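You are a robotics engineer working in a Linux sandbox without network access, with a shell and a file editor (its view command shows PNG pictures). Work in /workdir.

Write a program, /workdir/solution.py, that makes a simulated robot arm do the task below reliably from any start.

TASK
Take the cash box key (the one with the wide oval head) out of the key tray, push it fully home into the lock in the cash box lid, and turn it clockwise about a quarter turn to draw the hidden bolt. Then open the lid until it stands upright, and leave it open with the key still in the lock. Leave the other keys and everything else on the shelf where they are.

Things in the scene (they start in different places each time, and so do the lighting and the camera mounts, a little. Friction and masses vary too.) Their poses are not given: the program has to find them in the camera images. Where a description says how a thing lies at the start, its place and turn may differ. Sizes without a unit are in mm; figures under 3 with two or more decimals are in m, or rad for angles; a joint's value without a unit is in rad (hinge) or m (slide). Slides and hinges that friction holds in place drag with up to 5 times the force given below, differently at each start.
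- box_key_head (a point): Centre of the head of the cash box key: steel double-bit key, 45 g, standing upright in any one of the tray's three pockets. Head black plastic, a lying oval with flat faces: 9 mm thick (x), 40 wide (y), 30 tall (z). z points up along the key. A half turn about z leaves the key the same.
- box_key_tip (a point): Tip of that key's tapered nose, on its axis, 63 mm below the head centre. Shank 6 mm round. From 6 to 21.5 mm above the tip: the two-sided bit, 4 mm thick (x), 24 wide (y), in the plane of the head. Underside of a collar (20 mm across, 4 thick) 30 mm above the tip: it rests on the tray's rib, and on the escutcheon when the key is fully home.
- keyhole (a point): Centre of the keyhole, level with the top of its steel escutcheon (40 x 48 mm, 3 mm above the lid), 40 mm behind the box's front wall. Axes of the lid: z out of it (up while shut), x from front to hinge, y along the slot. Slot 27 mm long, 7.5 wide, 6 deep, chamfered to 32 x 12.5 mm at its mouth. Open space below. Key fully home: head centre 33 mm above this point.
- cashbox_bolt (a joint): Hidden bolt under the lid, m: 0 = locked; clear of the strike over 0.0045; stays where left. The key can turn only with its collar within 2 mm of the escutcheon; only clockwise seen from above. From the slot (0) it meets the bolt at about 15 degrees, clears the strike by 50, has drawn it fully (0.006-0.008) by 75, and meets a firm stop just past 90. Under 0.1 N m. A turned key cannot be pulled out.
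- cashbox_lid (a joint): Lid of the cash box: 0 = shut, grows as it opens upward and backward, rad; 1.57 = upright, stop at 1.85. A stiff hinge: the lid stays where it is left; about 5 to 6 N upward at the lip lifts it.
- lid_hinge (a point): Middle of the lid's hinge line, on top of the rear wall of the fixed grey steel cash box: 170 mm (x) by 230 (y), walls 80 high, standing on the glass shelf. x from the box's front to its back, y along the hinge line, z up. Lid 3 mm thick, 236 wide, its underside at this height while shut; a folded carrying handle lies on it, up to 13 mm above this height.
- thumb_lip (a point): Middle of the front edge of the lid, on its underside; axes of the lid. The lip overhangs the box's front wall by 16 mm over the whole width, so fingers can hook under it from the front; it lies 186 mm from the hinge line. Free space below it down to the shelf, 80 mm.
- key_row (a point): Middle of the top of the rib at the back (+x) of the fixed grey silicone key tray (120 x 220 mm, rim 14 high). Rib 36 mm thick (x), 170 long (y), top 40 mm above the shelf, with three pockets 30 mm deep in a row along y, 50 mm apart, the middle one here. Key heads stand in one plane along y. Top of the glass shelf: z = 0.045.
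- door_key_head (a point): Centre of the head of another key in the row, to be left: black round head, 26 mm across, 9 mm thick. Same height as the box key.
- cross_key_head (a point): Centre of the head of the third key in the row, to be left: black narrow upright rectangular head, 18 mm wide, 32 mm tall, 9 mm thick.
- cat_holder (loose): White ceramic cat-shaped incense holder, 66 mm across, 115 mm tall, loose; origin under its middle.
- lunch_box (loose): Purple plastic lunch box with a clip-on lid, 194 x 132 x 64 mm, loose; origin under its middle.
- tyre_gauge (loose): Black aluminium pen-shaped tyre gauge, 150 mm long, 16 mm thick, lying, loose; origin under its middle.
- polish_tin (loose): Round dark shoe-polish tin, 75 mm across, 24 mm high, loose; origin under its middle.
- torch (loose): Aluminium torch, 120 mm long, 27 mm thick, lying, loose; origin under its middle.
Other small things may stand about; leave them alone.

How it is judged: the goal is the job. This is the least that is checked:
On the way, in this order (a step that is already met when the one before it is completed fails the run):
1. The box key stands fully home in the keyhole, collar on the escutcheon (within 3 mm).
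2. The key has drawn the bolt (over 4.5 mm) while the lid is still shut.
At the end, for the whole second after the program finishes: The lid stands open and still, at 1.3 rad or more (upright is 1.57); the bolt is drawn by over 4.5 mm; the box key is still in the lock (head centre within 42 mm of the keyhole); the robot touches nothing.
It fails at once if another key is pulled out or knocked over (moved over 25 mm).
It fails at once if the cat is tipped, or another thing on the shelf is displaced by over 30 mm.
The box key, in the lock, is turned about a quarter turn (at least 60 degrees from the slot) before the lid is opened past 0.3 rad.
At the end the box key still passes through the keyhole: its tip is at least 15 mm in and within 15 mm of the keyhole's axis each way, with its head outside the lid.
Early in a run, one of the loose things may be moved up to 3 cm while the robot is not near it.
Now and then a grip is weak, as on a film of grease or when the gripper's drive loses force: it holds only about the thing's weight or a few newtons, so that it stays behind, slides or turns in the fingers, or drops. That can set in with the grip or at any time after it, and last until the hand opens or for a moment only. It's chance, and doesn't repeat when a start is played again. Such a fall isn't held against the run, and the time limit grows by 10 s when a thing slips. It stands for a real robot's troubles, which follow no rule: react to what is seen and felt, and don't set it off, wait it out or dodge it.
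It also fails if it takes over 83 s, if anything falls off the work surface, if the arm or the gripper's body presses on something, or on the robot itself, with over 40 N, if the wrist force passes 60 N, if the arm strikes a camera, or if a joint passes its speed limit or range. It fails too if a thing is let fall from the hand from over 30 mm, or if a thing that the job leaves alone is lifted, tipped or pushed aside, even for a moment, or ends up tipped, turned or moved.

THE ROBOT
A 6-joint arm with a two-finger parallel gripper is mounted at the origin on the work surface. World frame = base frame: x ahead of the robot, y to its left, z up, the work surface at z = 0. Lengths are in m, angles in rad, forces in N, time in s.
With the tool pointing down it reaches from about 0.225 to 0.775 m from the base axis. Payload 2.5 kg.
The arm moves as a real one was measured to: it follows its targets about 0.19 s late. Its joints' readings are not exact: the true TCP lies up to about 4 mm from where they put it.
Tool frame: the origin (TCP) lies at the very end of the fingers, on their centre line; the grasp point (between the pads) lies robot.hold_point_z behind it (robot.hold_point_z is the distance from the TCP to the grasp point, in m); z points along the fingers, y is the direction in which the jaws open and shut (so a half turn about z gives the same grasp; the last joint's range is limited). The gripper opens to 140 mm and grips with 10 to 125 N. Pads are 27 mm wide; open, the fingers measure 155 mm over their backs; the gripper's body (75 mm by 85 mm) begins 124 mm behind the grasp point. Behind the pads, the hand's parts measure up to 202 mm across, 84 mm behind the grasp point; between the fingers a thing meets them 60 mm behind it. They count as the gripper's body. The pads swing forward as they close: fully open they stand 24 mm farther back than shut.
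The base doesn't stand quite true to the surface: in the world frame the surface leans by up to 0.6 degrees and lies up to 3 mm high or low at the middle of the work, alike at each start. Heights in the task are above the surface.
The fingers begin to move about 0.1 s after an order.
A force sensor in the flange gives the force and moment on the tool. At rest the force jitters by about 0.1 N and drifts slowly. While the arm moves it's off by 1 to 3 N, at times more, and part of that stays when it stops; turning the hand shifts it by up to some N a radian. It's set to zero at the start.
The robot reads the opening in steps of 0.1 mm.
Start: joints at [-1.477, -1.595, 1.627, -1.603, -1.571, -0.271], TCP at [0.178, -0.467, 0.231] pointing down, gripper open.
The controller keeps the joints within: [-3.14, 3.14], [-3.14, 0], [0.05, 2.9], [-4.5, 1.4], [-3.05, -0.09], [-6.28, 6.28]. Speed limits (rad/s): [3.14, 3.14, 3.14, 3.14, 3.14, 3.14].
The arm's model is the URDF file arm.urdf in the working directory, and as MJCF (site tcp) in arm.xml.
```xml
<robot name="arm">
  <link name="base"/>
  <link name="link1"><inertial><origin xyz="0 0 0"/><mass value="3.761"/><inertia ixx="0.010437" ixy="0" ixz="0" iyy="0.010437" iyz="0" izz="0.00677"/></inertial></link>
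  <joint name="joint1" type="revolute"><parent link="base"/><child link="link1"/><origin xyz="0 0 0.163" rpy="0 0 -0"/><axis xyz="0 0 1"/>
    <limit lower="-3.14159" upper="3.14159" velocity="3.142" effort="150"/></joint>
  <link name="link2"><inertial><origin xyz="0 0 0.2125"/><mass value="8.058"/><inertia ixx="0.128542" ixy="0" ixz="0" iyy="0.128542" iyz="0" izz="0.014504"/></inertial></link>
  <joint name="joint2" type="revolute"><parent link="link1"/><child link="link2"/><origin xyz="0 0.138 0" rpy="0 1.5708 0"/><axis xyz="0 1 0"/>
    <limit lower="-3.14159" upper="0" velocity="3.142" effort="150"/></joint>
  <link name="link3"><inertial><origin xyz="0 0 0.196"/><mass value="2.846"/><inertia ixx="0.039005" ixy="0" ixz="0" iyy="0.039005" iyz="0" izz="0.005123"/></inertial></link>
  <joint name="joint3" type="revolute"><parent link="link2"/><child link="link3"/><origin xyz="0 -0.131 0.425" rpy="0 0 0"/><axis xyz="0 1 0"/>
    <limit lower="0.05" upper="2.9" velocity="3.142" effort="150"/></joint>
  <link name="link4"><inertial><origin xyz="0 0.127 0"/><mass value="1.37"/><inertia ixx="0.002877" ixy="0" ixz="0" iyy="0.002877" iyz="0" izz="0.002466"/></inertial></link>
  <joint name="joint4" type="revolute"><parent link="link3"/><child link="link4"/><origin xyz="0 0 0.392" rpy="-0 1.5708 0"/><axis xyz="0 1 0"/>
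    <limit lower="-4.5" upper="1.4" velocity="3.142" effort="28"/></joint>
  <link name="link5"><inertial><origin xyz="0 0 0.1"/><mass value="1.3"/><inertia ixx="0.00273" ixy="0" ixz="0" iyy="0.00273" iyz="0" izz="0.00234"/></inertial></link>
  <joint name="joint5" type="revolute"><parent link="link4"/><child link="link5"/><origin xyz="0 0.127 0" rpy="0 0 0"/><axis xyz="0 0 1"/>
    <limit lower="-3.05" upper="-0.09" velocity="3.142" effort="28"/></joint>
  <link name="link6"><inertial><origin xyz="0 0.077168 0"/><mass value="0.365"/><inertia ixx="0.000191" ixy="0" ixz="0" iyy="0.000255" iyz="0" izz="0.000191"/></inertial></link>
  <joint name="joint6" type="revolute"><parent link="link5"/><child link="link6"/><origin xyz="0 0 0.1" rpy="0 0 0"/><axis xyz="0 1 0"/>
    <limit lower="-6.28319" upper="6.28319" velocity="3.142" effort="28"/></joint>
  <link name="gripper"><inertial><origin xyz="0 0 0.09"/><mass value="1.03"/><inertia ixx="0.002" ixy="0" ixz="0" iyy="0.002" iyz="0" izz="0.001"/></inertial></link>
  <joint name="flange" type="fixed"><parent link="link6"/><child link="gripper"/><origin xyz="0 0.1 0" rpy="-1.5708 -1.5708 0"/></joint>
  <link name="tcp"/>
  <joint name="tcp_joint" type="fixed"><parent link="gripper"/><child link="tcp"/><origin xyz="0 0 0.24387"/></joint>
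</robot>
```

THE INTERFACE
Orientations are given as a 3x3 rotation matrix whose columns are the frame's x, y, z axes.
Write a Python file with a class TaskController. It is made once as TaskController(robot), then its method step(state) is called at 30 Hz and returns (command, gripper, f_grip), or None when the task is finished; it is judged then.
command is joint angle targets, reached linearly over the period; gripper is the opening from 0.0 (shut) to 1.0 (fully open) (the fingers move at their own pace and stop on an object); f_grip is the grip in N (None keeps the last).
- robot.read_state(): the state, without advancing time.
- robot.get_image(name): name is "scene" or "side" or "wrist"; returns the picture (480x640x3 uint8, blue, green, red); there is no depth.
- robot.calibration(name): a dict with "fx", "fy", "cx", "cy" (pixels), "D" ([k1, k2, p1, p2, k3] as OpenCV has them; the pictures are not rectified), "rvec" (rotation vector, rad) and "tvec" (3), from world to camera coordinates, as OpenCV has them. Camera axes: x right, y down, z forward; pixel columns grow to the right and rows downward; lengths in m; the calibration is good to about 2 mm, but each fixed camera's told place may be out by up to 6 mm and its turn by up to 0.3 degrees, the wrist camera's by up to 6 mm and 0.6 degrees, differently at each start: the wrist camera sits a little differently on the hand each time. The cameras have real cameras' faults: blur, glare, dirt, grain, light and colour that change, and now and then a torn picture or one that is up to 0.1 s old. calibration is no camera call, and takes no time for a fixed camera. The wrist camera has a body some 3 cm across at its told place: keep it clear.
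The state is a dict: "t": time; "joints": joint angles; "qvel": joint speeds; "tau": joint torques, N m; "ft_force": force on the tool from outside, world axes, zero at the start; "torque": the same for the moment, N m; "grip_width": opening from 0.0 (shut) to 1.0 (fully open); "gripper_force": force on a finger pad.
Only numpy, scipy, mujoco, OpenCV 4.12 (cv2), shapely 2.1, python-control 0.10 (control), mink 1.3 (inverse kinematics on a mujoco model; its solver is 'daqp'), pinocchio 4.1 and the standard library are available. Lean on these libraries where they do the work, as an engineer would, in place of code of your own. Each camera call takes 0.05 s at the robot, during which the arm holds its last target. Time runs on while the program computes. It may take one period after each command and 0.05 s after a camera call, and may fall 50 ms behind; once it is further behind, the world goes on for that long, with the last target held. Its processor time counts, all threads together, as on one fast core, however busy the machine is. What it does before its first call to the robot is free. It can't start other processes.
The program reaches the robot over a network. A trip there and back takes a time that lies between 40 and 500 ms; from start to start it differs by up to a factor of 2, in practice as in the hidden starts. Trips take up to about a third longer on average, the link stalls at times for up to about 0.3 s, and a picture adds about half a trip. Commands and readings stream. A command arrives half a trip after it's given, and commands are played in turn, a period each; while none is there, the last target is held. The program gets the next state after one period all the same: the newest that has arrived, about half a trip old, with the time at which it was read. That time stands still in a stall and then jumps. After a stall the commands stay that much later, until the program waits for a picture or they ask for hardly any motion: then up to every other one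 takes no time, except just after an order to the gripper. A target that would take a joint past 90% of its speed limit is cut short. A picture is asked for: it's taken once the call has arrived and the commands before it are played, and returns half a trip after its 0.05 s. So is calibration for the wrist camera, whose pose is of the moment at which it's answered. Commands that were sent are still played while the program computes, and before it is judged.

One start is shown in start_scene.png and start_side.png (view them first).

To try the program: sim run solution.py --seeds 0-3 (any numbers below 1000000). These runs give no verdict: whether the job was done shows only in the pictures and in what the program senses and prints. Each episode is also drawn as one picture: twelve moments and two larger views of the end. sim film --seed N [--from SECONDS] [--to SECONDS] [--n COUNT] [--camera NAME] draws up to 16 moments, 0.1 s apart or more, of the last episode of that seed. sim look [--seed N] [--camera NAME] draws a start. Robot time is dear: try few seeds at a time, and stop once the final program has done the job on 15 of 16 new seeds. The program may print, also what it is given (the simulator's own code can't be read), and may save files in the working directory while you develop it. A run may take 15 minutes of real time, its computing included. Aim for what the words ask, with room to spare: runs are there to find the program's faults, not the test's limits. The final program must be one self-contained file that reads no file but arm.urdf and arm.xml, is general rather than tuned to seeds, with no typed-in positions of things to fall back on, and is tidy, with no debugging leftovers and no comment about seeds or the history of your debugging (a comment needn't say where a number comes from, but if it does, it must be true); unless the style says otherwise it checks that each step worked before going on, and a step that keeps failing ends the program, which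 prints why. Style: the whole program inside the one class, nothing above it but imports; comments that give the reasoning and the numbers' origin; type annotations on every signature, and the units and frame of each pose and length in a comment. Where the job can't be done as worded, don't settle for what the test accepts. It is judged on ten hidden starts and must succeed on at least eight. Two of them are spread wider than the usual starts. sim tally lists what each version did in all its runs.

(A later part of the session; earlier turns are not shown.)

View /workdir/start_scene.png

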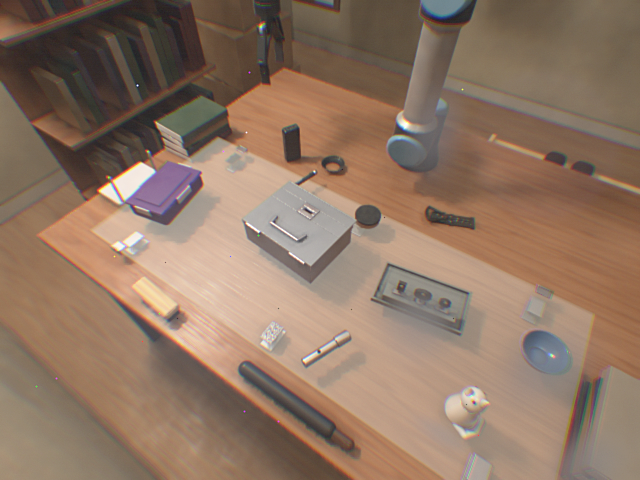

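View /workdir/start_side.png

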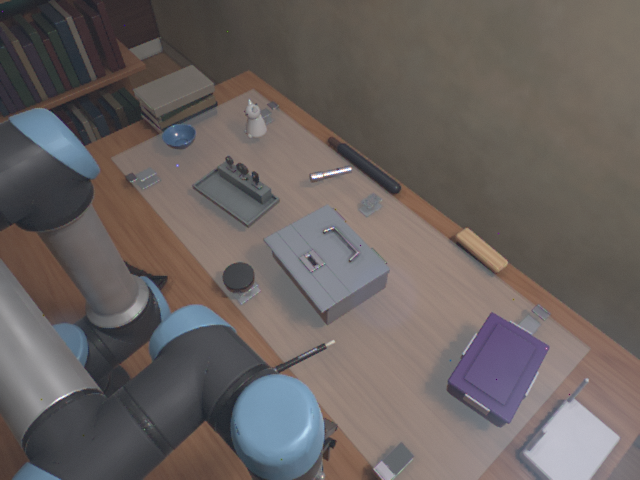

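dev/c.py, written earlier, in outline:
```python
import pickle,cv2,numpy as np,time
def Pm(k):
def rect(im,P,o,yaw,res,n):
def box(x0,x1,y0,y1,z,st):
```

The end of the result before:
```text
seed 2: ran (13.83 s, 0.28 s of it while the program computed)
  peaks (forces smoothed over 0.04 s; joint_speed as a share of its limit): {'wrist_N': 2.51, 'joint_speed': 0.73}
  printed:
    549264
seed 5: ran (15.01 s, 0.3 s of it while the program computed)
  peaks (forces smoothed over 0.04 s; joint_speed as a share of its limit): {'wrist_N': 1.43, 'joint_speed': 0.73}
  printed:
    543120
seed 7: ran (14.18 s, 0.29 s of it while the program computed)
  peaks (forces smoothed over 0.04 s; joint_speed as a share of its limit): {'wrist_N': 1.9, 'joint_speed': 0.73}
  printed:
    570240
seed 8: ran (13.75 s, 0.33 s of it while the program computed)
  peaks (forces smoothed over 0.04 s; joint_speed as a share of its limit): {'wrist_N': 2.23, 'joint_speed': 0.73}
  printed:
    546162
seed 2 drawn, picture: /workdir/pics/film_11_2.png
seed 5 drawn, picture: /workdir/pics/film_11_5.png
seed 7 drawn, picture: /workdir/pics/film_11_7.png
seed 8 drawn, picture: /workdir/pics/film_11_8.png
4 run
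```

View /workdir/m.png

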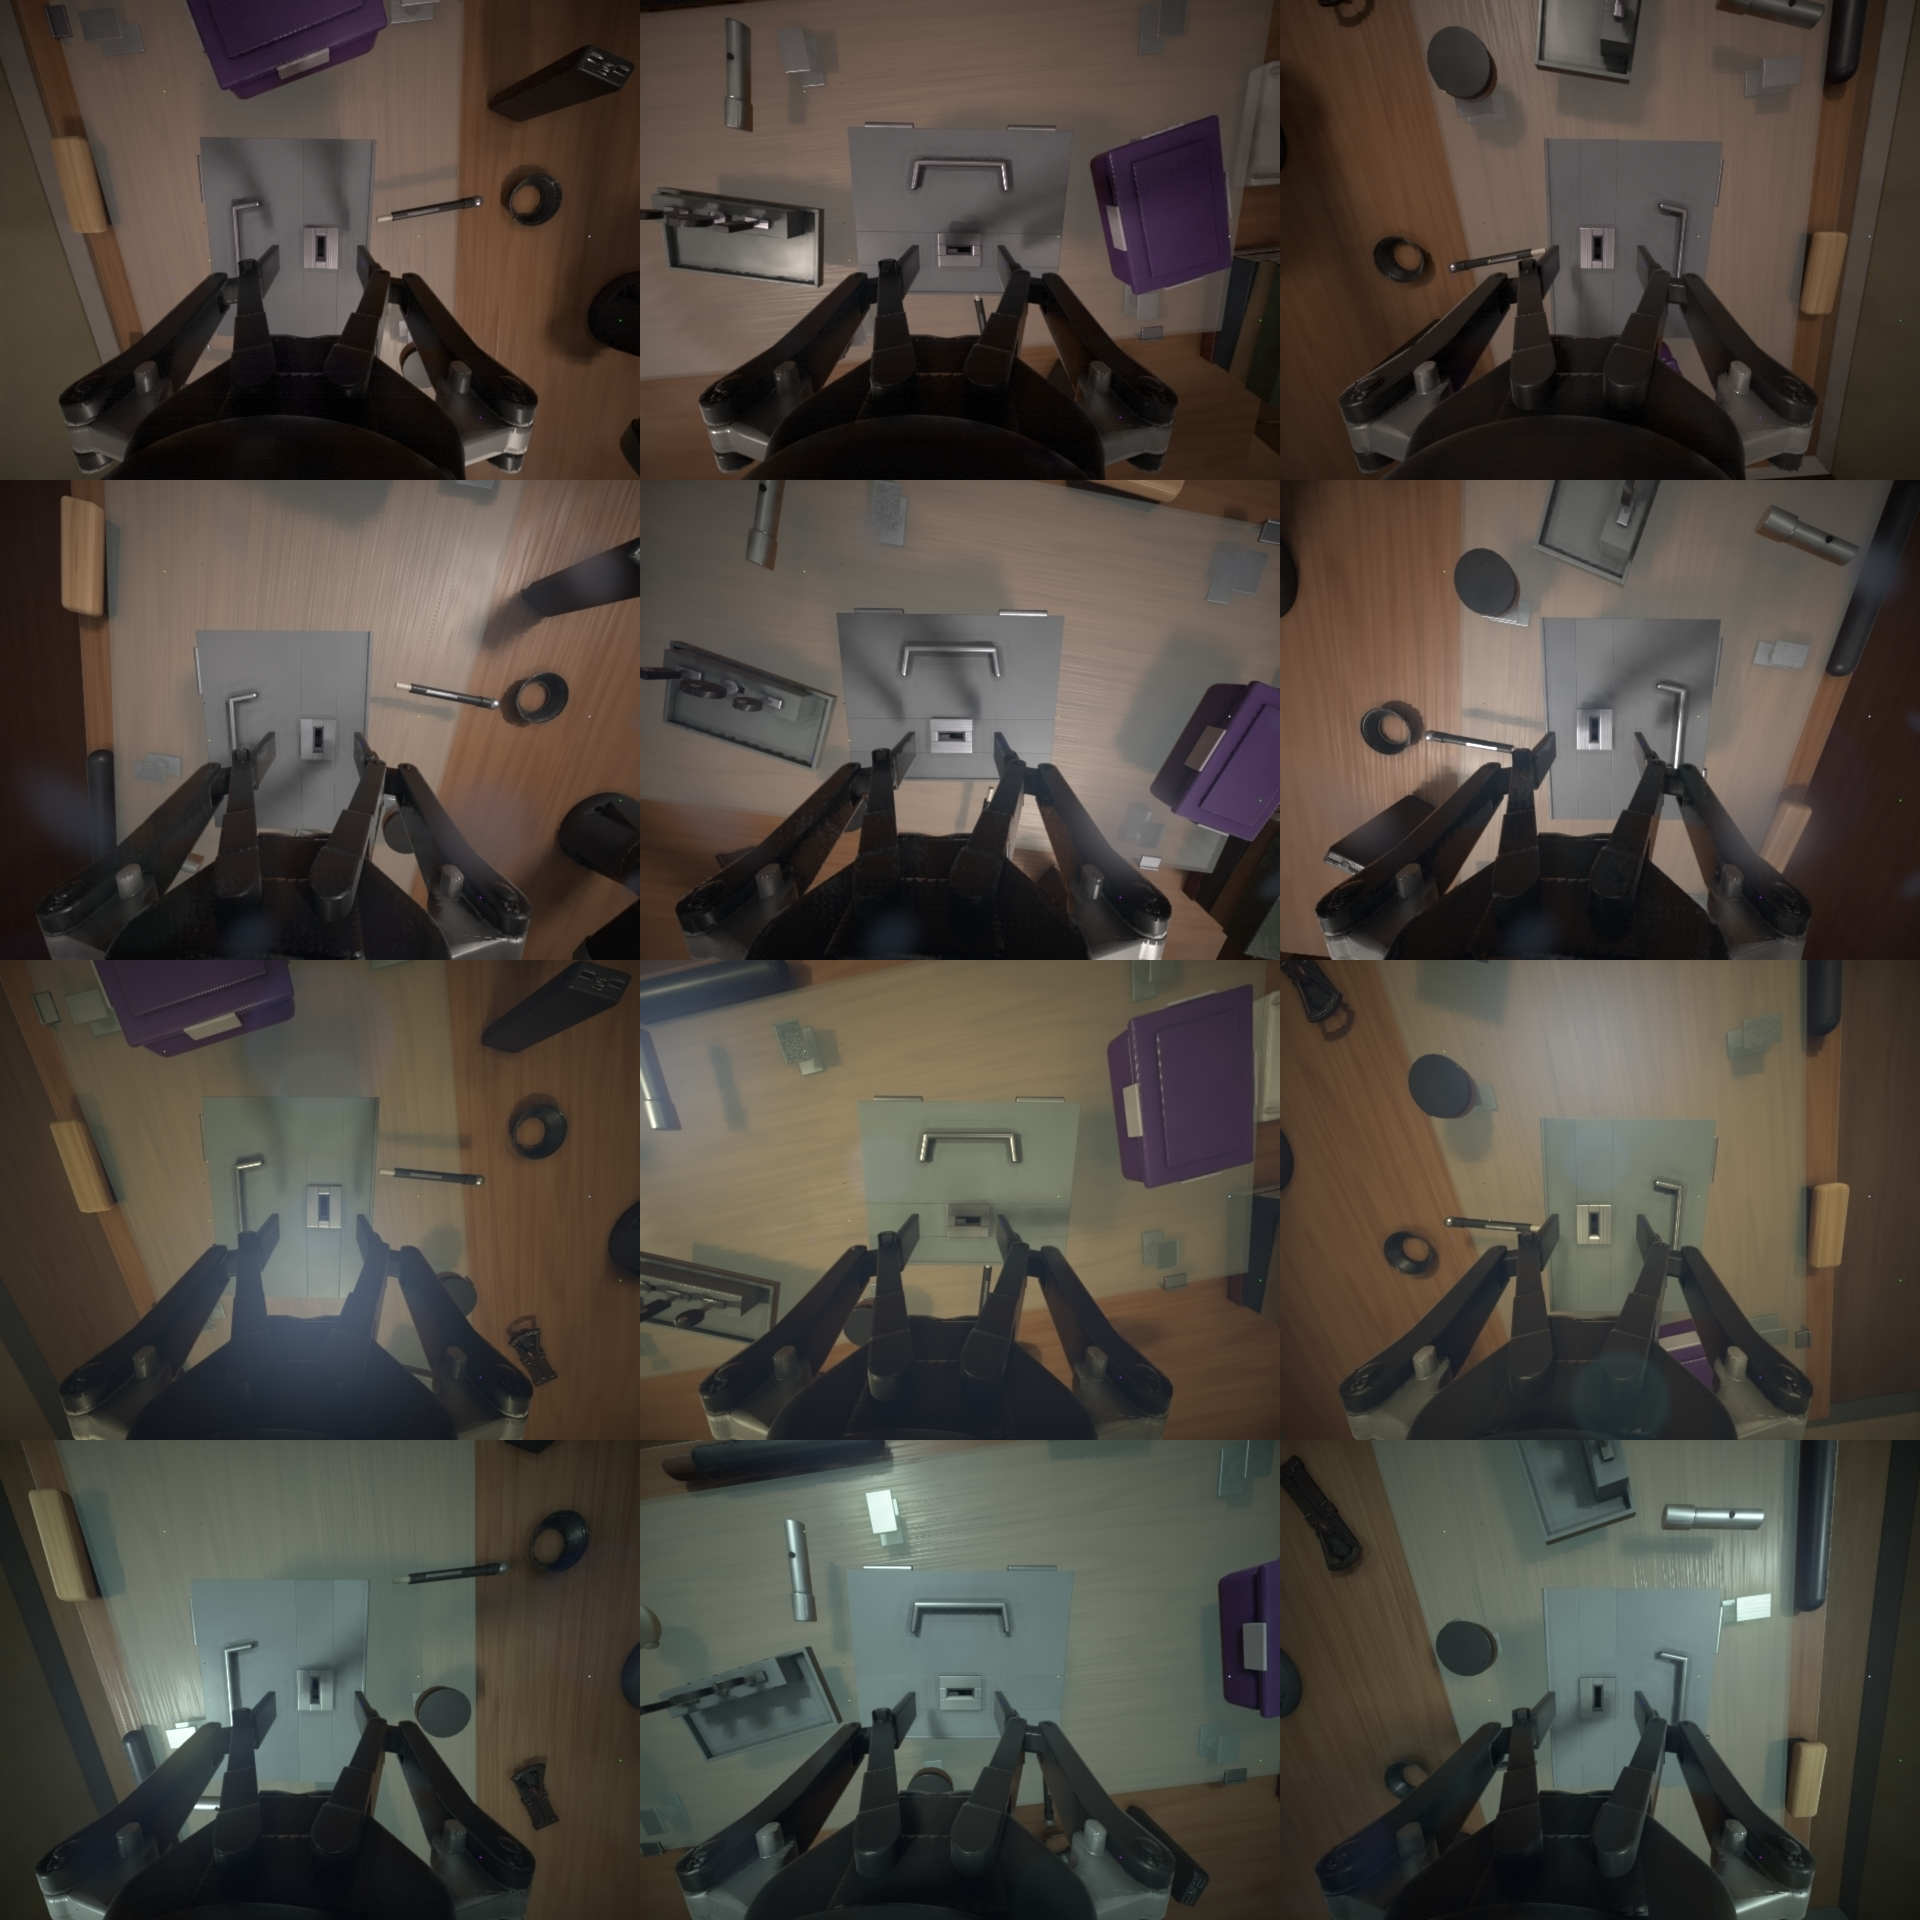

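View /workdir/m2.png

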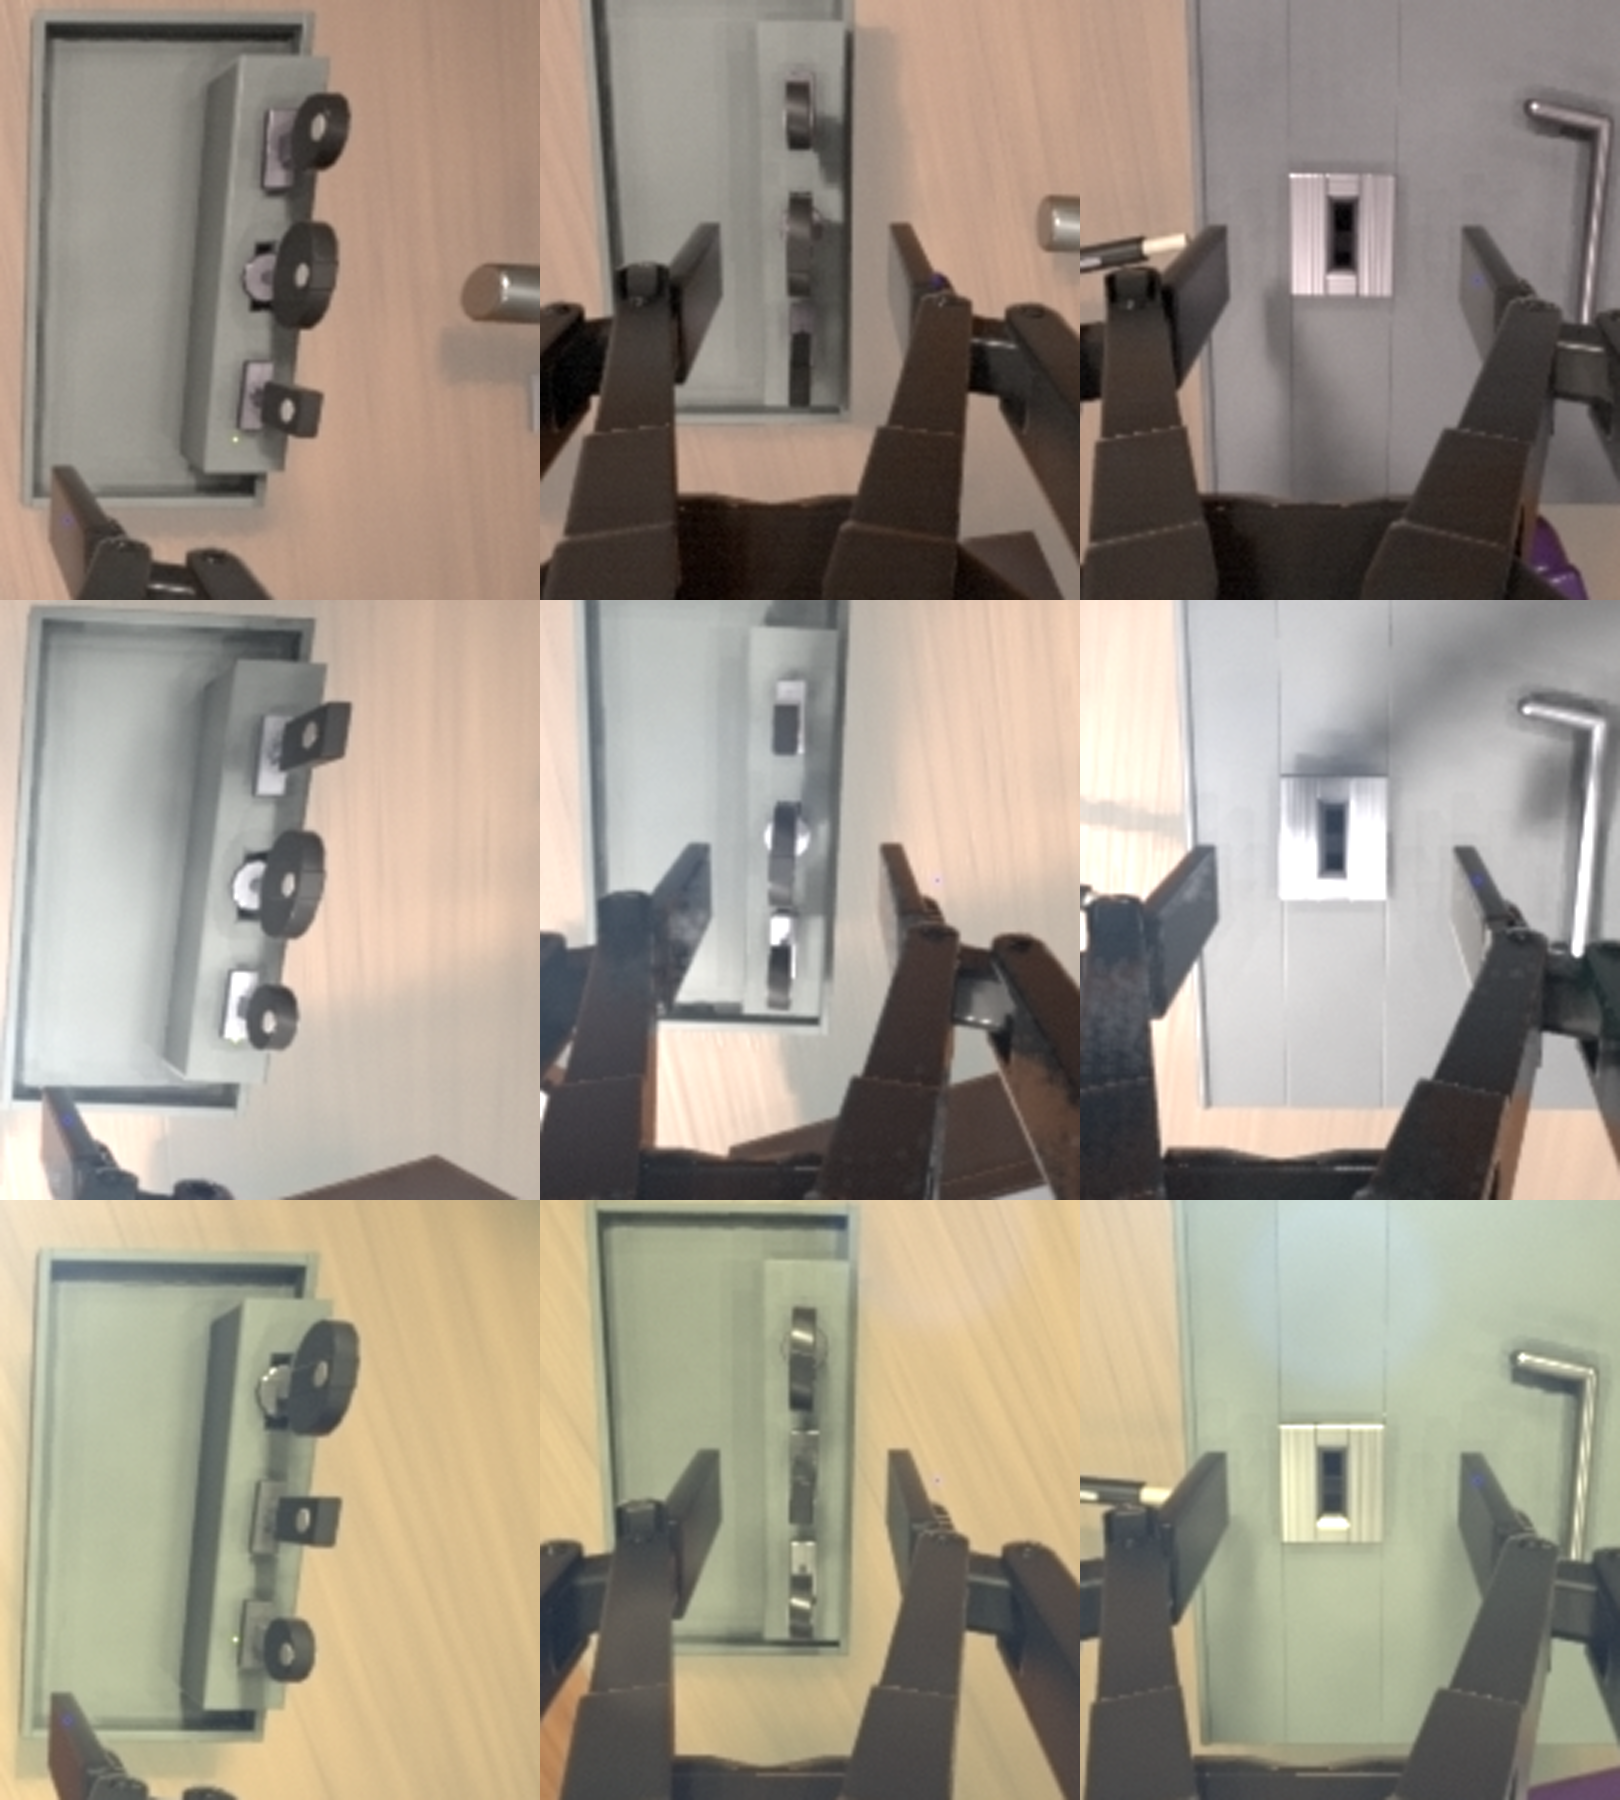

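```bash
cd /workdir; cat > dev/f.py <<'E'
import pickle,cv2,numpy as np,glob,mujoco,time,itertools
from scipy.optimize import least_squares
from c import Pm
np.set_printoptions(precision=2,suppress=True,linewidth=150)
m=mujoco.MjModel.from_xml_path('arm.xml');d=mujoco.MjData(m)
def fk(q):
    d.qpos[:]=q;mujoco.mj_kinematics(m,d);T=np.eye(4);T[:3,:3]=d.site_xmat[0].reshape(3,3);T[:3,3]=d.site_xpos[0];return T
def pose(v):
    T=np.eye(4);T[:3,:3]=cv2.Rodrigues(np.array(v[3:6],float))[0];T[:3,3]=v[:3];return T
def ap(T,p):return p@T[:3,:3].T+T[:3,3]
def proj(P,p):
    h=p@P[:,:3].T+P[:,3];return h[...,:2]/h[...,2:]
def rectangle(x0,x1,y0,y1,z,st,trim=.002):
    c=np.array([[x0,y0,z],[x1,y0,z],[x1,y1,z],[x0,y1,z]]);o=[]
    for a,b in zip(c,np.roll(c,-1,0)):
        L=np.linalg.norm(b-a);u=np.linspace(trim/L,1-trim/L,max(int(round(L/st)),1)+1)[:,None];p=a+u*(b-a);o.append(np.stack([p[:-1],p[1:]],1))
    return np.vstack(o)
def profiles(im,uv,w):
    t=uv[:,1]-uv[:,0];n=np.c_[t[:,1],-t[:,0]];n/=np.linalg.norm(n,axis=1)[:,None]
    s=np.arange(-w-.5,w+.51,.5);al=np.linspace(.05,.95,10)
    g=(uv[:,0,None,None]+al[None,:,None,None]*t[:,None,None]+s[None,None,:,None]*n[:,None,None]).astype(np.float32)
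    p=cv2.remap(im,g.reshape(-1,len(s),2),None,cv2.INTER_LINEAR,borderMode=cv2.BORDER_REPLICATE).reshape(len(uv),10,len(s),3).mean(1)
    gr=(p[:,2:]-p[:,:-2])/(p.mean((1,2))[:,None,None]+10)
    return n,s[1:-1],gr
def strength(gr,dark):
    lum=gr.mean(2);ch=np.linalg.norm(gr-lum[...,None],axis=2)
    return np.where(dark[:,None],np.maximum(lum,0),np.hypot(lum,1.5*ch))
def peaks(e,s,sig):
    sc=np.sqrt(e)*np.exp(-.5*(s/sig)**2)
    mx=(e[:,1:-1]>=e[:,:-2])&(e[:,1:-1]>e[:,2:])
    sc=sc[:,1:-1]*mx;i=sc.argmax(1)+1;r=np.arange(len(e))
    a,b,c=e[r,i-1],e[r,i],e[r,i+1]
    off=s[i]+.25*np.clip((a-c)/(a-2*b+c-1e-9),-1,1)
    return off,(sc.max(1)>0)*b/(b+.03)
def visible(tool,mount,pw,gap):
    p=ap(np.linalg.inv(tool),pw);c=mount[:3,3];h=c+(p-c)*((-.008-c[2])/(p[:,2]-c[2]))[:,None]
    return (h[:,0]>.021)|((np.abs(h[:,1])<gap/2-.005)&(h[:,0]>-.055))
def shift(im,uv,dark,w):
    n,s,gr=profiles(im,uv,int(1.5*w)+1);e=strength(gr,dark);e=e/(e+.06)
    g=np.arange(-w,w+.1,.5);D=np.stack(np.meshgrid(g,g),-1).reshape(-1,2)
    i=np.rint((D@n.T-s[0])*2).astype(int);S=e[np.arange(len(n)),i].mean(1);return D[S.argmax()],S.max()
def fit(views,model,x,sig,sched,dark,first):
    x0=x.copy()
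    for it,w in enumerate(sched):
        obs=[]
        for k,v in enumerate(views):
            P,seg,vis=model(x,k,True)
            uv=proj(P,seg[vis]);dk=dark(k)[vis]
            if it==0 and first: uv=uv+shift(v['im'],uv,dk,first)[0]
            n,s,gr=profiles(v['im'],uv,w+1);off,wt=peaks(strength(gr,dk),s,w*.6)
            obs.append((vis,n,uv.mean(1)+off[:,None]*n,wt))
        def res(x):
            o=[]
            for k,(vis,n,tg,wt) in enumerate(obs):
                P,seg,_=model(x,k,False);o.append(((proj(P,seg[vis]).mean(1)-tg)*n).sum(1))
            return np.concatenate(o)
        W=np.concatenate([o[3] for o in obs])
        def f(x):
            r=res(x);c=w/4
            return np.r_[W*np.sign(r)*c*np.sqrt(np.log1p((r/c)**2))/.5,(x-x0)/sig]
        x=least_squares(f,x,x_scale=sig,max_nfev=6,method='trf').x
    return x,res(x),W,obs
LID=np.vstack([rectangle(-.056,.13,-.118,.118,-.003,.02),rectangle(-.02,.02,-.024,.024,0,.008)])
def head(kind):
    a=np.linspace(0,2*np.pi,24,endpoint=False)
    yz={0:np.c_[.02*np.cos(a),.015*np.sin(a)],1:.013*np.c_[np.cos(a),np.sin(a)],2:np.array([[.009,.016],[-.009,.016],[-.009,-.016],[.009,-.016]])}[kind]
    return np.vstack([np.c_[np.full(len(yz),x),yz] for x in(-.0045,.0045)])
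def sil(P,v):
    h=v[cv2.convexHull(proj(P,v).astype(np.float32),returnPoints=False,clockwise=False).ravel()]
    o=[]
    for a,b in zip(h,np.roll(h,-1,0)):
        p=np.linspace(a,b,int(np.ceil(np.linalg.norm(b-a)/.006))+1);o.append(np.stack([p[:-1],p[1:]],1))
    return np.vstack(o)
def draw(im,uv,ok,crop,z=3):
    o=cv2.resize(cv2.convertScaleAbs(im,alpha=1.5),None,fx=z,fy=z,interpolation=cv2.INTER_CUBIC)
    for s,k in zip(uv,ok):
        c=(s.mean(0)+.5)*z-.5;cv2.circle(o,tuple(np.rint(c*16).astype(int)),16,(0,255,0) if k else (0,0,255),-1,cv2.LINE_AA,4)
    return o[crop[0]*z:crop[1]*z,crop[2]*z:crop[3]*z]
if __name__=='__main__':
 out=[];out2=[]
 for f in sorted(glob.glob('data/b*.pkl')):
    L,b,t=pickle.load(open(f,'rb'));k=L[2]['cal'];K=np.array([[k['fx'],0,k['cx']],[0,k['fy'],k['cy']],[0,0,1]])
    V=[dict(im=l['im'].astype(np.float32),tool=fk(l['q'])) for l in L[2:]]
    M0=np.linalg.inv(V[0]['tool'])@np.linalg.inv(pose(np.r_[k['tvec'],k['rvec']]))
    B0=pose([b[0],b[1],.131,0,0,b[3]])
    def model(x,k,full):
        M=M0@pose(x[6:]);B=B0@pose(x[:6]);P=K@(np.linalg.inv(V[k]['tool']@M)@B)[:3]
        return P,LID,visible(V[k]['tool'],M,ap(B,LID.mean(1)),.077) if full else None
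    t0=time.time()
    x,r,W,obs=fit(V[:3],model,np.zeros(12),np.array([.01,.01,.005,.006,.006,.03,.004,.004,.004,.006,.006,.006]),(5,3,2,2),lambda k:np.zeros(len(LID),bool),14)
    print(f,x*1e3,'inl',np.mean((np.abs(r)<.7)&(W>.3)),np.median(np.abs(r)),time.time()-t0)
    row=[];i=0
    for k in range(3):
        P,seg,_=model(x,k,False);vis=obs[k][0];n=vis.sum();row.append(draw(V[k]['im'],proj(P,seg[vis]),np.abs(r[i:i+n])<.7,(110,350,180,450),2));i+=n
    out.append(np.hstack(row))
    M=M0@pose(x[6:]);zb=(B0@pose(x[:6]))[2,3]
    T0=pose([t[0],t[1],zb-.046,0,0,t[3]])@pose([.036,0,0,0,0,0])
    TV=V[3:];Ps=[K@(np.linalg.inv(v['tool']@M)@T0)[:3] for v in TV]
    t0=time.time()
    best=[]
    for perm in itertools.permutations(range(3)):
        seg=np.vstack([sil(Ps[0],head(kd)+[0,.05*(j-1),.033]) for j,kd in enumerate(perm)])
        best.append((shift(TV[0]['im'],proj(Ps[0],seg),np.ones(len(seg),bool),10)[1],perm))
    best.sort(reverse=True);print([(round(float(a),2),p) for a,p in best]);perm=best[0][1]
    RIB=rectangle(-.018,.018,-.085,.085,0,.012);RIM=rectangle(-.096,.024,-.11,.11,-.026,.02)
    S=[[sil(P,head(kd)+[0,.05*(j-1),.033]) for j,kd in enumerate(perm)] for P in Ps]
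    def model2(x,k,full):
        P=Ps[k]@pose(np.r_[x[:3],0,0,x[3]])
        seg=np.vstack([RIB,RIM+[x[10],0,0]]+[s+[x[4+2*j],x[5+2*j],0] for j,s in enumerate(S[k])])
        return P,seg,visible(TV[k]['tool'],M,ap(T0,seg.mean(1)),(.077,.056)[k]) if full else None
    x,r,W,obs=fit(TV,model2,np.zeros(11),np.array([.01,.01,.005,.03]+[.001]*6+[.003]),(4,3,2,2),lambda k:np.r_[np.zeros(len(RIB)+len(RIM),bool),np.ones(sum(map(len,S[k])),bool)],10)
    print('  tray',x*1e3,'inl',np.mean((np.abs(r)<.7)&(W>.3)),np.median(np.abs(r)),time.time()-t0)
    row=[];i=0
    for k in range(2):
        P,seg,_=model2(x,k,False);vis=obs[k][0];n=vis.sum();row.append(draw(TV[k]['im'],proj(P,seg[vis]),np.abs(r[i:i+n])<.7,((85,285,340,480),(130,330,230,370))[k],3));i+=n
    out2.append(np.hstack(row))
 cv2.imwrite('m.png',np.vstack(out));cv2.imwrite('m2.png',np.vstack([np.hstack(out2[:2]),np.hstack(out2[2:4])]))
E
python dev/f.py
```

View /workdir/m.png

View /workdir/m2.png

```text
data/b543120.pkl [ -1.8   -0.11  -2.32  -3.72  -5.26 -13.22  -1.17   2.31  -1.01  -6.26  -0.31  -0.46] inl 0.7954545454545454 0.35719413927252436 0.07921552658081055
[(0.58, (2, 0, 1)), (0.48, (1, 0, 2)), (0.37, (0, 1, 2)), (0.36, (0, 2, 1)), (0.36, (2, 1, 0)), (0.32, (1, 2, 0))]
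  tray [-4.03 -5.39  2.05 -2.55  0.55 -0.28  0.67 -0.12  0.03 -0.4  -2.04] inl 0.7086330935251799 0.461897126837697 0.09668898582458496
data/b546162.pkl [-1.87  6.    0.27  3.2  -5.72 -7.85  1.73 -3.07 -0.51 -2.14 -0.11 -0.57] inl 0.8432835820895522 0.3442072422910658 0.07369852066040039
[(0.47, (1, 0, 2)), (0.4, (2, 0, 1)), (0.37, (0, 1, 2)), (0.35, (0, 2, 1)), (0.35, (2, 1, 0)), (0.34, (1, 2, 0))]
  tray [ -7.58  -5.52   2.6  -40.33   0.2    2.3    0.48   2.01   0.24   1.64  -1.1 ] inl 0.6115107913669064 0.5062226515240711 0.09583353996276855
data/b549264.pkl [ -5.28 -10.55  -2.23  -1.1   -3.84  -5.47  -1.34  -5.16  -2.62  -0.56   1.41   0.43] inl 0.746268656716418 0.29203639129999714 0.07114624977111816
[(0.33, (1, 2, 0)), (0.33, (2, 1, 0)), (0.32, (2, 0, 1)), (0.31, (1, 0, 2)), (0.3, (0, 2, 1)), (0.3, (0, 1, 2))]
  tray [ -2.76 -12.21   5.31 -14.6    0.07  -0.26   0.16  -0.39   0.33  -0.23  -1.  ] inl 0.7335766423357665 0.4410217017158266 0.08940696716308594
data/b570240.pkl [ 1.63 -4.55  0.39  7.84  0.55 -5.66  0.81 -2.   -0.2   0.95  1.84  0.09] inl 0.835820895522388 0.3153464503489458 0.06935620307922363
[(0.56, (1, 0, 2)), (0.45, (2, 0, 1)), (0.4, (0, 1, 2)), (0.37, (2, 1, 0)), (0.35, (1, 2, 0)), (0.33, (0, 2, 1))]
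  tray [-0.18 -7.55  1.08  7.61 -0.18 -0.01 -0.25 -0.11  0.18 -0.16 -1.45] inl 0.7482014388489209 0.33890638776680415 0.08844900131225586
```

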